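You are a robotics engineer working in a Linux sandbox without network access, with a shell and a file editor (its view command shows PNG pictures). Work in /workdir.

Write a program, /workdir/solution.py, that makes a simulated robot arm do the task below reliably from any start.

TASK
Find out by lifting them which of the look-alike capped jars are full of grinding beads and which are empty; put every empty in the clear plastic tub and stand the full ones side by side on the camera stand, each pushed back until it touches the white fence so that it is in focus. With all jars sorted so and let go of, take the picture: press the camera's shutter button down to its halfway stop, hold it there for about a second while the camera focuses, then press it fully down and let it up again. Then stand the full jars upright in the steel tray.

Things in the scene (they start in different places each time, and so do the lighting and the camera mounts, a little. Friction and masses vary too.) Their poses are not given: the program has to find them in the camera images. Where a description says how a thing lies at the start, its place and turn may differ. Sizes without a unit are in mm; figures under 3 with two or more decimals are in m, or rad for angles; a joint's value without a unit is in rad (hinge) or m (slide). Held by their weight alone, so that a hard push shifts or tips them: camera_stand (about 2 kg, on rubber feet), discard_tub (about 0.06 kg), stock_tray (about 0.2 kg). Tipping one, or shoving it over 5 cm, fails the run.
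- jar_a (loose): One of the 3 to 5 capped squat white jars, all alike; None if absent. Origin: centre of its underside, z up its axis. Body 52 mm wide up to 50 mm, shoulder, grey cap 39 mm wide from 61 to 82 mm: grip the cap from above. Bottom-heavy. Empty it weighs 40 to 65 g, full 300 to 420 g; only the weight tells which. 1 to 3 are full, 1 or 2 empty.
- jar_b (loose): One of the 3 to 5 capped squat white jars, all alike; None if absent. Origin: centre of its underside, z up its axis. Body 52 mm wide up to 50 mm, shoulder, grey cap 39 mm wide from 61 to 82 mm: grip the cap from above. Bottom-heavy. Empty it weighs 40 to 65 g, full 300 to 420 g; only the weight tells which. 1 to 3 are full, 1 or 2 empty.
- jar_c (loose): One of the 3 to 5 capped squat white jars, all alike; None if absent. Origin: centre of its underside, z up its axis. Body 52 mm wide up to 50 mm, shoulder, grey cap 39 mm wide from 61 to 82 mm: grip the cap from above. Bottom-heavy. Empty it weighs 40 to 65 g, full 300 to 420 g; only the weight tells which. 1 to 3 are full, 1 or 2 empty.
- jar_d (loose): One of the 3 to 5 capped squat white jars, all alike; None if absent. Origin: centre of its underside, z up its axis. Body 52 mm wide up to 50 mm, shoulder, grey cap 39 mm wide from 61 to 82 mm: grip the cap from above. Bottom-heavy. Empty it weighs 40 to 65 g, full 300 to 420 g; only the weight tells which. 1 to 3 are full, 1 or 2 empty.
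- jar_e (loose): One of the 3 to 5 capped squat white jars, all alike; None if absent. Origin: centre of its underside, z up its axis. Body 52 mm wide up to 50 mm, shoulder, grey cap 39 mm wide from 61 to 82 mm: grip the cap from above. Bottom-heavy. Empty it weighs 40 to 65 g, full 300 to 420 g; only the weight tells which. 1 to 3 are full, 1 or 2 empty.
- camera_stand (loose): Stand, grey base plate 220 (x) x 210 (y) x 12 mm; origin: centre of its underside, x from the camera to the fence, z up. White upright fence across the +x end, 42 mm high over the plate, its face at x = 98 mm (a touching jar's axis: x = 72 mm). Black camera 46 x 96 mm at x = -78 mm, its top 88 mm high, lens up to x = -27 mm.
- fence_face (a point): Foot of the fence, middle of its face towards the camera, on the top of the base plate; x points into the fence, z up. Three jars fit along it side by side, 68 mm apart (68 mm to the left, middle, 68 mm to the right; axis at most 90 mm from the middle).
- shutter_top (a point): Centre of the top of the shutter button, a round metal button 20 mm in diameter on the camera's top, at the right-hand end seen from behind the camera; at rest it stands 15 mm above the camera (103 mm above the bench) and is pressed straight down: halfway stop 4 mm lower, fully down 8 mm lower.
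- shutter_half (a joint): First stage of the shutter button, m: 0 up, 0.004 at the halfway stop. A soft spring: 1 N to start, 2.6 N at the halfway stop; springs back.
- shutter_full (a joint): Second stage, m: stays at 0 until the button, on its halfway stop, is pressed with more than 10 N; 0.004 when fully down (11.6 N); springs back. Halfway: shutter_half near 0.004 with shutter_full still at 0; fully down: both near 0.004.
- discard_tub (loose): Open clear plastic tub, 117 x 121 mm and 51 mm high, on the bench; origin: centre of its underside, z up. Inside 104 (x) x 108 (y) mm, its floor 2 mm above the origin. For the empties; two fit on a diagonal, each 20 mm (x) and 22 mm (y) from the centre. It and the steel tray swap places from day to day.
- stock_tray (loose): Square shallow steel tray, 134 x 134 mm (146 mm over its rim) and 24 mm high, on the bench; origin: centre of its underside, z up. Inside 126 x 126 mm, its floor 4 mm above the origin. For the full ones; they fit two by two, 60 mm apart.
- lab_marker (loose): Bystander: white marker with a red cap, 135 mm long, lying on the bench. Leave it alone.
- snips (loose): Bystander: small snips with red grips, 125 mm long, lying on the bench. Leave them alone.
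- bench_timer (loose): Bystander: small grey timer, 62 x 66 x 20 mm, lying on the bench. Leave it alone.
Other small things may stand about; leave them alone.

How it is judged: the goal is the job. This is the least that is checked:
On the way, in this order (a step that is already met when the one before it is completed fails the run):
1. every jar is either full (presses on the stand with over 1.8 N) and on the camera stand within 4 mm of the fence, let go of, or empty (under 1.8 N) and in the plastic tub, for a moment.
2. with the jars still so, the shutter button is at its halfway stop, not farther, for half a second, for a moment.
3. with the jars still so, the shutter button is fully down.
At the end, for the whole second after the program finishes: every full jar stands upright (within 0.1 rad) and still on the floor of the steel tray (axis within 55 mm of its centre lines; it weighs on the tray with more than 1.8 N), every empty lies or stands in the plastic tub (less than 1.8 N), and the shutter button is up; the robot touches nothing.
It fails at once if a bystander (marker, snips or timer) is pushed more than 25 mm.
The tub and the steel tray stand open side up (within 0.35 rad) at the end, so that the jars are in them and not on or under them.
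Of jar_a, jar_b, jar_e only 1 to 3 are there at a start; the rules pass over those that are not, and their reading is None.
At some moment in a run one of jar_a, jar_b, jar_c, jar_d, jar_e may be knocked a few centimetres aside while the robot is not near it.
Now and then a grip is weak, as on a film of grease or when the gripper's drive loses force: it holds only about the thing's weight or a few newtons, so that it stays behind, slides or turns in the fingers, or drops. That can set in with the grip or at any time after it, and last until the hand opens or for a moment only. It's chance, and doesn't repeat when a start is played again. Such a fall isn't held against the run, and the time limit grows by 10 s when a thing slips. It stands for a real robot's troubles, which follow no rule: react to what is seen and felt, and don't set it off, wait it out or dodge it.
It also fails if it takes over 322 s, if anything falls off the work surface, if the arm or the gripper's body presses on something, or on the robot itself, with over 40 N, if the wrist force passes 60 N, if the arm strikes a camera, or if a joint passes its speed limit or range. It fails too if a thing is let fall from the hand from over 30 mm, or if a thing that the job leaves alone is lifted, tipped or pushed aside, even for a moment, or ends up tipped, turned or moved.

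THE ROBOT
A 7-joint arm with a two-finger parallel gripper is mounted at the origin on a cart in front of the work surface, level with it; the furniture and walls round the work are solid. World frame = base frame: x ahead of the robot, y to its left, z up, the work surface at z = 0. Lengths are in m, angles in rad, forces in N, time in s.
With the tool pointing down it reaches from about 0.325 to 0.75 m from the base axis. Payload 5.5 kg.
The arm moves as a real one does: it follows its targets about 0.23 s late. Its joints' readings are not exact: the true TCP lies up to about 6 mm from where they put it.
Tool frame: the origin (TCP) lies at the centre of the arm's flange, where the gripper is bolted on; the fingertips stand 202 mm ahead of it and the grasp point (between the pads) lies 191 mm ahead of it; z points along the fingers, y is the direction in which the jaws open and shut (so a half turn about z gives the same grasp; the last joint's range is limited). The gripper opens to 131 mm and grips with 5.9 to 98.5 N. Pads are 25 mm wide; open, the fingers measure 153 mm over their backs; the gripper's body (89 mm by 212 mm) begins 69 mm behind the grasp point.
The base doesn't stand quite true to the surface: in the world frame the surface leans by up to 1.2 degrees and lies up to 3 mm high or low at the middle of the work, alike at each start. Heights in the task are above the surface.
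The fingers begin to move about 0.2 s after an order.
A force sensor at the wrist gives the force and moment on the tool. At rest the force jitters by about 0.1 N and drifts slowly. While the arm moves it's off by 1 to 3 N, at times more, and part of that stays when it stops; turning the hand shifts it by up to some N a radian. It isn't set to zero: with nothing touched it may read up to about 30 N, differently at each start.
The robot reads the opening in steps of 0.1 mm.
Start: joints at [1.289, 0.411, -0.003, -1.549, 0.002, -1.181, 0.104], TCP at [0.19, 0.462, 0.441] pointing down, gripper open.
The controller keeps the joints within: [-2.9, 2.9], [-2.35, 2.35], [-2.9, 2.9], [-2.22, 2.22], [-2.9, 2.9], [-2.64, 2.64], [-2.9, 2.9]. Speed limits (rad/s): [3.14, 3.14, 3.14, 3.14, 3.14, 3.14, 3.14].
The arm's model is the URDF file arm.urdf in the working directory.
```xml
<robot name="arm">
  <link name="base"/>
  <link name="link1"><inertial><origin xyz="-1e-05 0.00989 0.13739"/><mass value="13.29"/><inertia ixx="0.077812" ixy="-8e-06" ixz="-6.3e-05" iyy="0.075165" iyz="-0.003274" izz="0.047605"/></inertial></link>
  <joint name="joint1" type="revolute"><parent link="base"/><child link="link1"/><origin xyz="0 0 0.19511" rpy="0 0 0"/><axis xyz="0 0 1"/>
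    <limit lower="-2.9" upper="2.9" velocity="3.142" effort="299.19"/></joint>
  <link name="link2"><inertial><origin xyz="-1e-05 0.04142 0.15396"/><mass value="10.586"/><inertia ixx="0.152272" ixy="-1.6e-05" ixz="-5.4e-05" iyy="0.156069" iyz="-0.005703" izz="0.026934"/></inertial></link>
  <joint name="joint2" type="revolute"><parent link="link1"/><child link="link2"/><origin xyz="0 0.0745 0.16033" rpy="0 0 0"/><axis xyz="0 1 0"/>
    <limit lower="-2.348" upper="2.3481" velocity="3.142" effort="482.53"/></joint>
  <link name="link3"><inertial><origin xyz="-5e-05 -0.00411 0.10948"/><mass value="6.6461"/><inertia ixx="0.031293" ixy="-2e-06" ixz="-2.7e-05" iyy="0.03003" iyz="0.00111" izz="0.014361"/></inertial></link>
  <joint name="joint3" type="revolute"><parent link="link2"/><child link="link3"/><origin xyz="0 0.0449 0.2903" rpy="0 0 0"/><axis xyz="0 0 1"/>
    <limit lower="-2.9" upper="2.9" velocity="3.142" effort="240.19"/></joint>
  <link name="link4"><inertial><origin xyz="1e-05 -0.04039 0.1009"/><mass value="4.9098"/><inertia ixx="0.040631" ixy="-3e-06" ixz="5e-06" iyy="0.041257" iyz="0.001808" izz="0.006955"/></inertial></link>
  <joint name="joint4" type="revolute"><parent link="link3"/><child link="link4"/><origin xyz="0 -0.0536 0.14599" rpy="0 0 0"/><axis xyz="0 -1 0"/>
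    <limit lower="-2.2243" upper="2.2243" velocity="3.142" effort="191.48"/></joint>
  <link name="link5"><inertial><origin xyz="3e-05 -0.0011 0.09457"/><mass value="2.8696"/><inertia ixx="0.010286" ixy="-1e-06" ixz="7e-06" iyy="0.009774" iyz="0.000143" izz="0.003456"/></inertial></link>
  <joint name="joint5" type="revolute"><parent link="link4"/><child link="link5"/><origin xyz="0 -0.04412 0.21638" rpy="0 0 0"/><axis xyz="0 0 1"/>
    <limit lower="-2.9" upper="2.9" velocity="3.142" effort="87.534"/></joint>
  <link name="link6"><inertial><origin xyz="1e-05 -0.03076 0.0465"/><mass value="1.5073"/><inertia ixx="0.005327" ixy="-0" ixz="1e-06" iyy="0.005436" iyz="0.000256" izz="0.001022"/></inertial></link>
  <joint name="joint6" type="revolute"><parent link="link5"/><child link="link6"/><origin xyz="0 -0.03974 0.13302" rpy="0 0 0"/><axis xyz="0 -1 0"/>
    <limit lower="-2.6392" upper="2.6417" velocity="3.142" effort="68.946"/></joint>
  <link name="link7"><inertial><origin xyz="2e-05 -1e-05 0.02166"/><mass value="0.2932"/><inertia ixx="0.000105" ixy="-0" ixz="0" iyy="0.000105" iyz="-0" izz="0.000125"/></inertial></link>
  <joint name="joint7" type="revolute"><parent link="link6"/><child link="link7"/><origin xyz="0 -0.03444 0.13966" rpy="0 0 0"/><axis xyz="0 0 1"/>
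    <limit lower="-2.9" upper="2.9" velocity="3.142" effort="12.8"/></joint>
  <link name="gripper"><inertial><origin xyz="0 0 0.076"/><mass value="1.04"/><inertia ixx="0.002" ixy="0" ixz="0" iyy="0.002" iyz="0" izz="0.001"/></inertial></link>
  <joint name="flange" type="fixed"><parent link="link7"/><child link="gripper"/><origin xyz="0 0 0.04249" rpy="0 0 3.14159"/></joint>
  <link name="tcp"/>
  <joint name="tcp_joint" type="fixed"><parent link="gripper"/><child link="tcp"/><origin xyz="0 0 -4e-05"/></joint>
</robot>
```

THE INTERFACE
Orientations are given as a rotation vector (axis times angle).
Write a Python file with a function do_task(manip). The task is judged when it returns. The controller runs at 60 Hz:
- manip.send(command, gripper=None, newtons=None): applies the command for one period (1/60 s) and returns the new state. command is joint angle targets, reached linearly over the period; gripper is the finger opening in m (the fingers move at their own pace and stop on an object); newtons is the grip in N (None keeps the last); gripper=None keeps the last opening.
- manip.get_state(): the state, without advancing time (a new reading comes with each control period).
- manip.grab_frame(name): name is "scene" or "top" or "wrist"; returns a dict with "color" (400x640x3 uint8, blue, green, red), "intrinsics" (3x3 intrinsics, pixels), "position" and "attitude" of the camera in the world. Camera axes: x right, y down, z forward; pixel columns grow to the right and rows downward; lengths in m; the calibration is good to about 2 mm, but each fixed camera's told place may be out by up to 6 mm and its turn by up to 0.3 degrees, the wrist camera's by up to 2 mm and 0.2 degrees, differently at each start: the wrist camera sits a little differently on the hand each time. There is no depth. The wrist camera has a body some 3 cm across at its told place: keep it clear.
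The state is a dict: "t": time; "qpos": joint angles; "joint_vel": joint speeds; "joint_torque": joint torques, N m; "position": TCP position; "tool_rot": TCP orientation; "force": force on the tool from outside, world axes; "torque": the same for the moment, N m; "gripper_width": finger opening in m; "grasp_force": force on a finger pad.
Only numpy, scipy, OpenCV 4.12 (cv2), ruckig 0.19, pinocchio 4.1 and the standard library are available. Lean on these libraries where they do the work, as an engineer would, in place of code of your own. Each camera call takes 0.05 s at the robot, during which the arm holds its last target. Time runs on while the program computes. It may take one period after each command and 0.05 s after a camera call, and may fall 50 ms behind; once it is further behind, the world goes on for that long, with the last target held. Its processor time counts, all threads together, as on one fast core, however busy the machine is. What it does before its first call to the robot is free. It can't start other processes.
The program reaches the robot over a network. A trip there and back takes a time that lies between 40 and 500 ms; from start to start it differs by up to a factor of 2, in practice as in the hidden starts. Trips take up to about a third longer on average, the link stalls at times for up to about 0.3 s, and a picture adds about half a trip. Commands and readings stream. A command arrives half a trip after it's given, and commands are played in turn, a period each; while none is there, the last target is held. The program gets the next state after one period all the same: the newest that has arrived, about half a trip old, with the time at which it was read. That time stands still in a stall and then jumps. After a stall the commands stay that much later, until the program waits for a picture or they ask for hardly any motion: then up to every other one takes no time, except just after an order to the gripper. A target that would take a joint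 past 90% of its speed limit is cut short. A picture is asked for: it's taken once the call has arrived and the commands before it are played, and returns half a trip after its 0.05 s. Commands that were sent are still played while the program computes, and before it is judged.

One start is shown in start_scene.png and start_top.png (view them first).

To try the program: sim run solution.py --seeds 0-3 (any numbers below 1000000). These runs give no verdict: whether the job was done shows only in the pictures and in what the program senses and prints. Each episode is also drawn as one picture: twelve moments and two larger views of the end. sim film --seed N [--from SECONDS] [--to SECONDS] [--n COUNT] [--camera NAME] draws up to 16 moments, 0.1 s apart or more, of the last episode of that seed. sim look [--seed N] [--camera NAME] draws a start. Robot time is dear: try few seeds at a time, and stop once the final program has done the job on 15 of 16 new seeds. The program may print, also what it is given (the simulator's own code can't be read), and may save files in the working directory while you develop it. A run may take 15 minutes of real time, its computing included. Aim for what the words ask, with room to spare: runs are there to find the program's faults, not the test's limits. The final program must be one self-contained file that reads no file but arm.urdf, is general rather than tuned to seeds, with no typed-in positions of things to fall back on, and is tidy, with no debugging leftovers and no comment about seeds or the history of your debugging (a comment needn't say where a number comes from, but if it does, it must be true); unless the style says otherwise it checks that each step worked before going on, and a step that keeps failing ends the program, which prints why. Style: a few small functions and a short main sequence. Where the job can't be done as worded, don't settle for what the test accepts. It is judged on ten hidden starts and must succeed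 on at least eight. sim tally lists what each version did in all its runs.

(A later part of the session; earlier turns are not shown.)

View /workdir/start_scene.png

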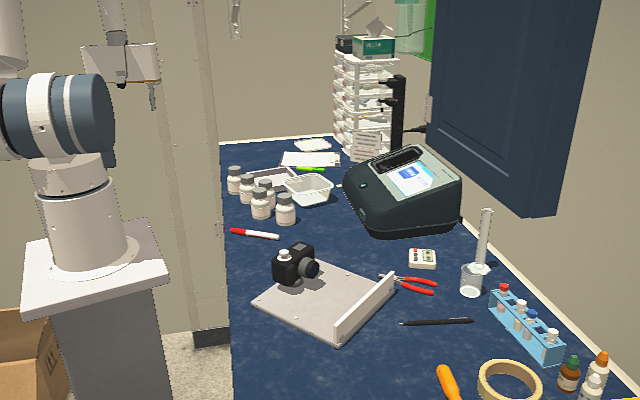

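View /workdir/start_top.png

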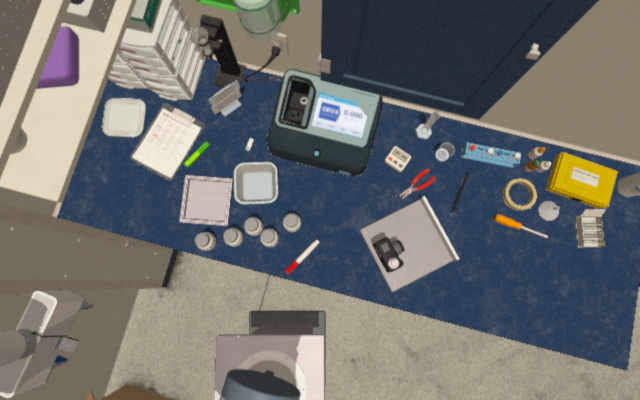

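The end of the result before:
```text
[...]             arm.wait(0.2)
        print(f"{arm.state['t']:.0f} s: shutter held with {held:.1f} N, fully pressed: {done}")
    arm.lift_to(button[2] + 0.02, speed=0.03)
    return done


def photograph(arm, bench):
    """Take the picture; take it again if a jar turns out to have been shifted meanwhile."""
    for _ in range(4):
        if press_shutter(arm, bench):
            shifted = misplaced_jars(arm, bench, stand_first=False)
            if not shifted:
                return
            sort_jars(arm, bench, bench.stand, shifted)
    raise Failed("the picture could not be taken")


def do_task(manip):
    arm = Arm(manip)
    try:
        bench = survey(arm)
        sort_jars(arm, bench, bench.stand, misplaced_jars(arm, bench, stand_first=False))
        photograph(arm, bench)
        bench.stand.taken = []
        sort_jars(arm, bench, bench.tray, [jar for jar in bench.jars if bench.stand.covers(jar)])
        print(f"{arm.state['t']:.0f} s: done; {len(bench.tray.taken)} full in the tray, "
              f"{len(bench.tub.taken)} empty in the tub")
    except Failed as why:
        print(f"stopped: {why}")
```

View /workdir/pics/film_39_107.png

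View /workdir/pics/film_39_105.png

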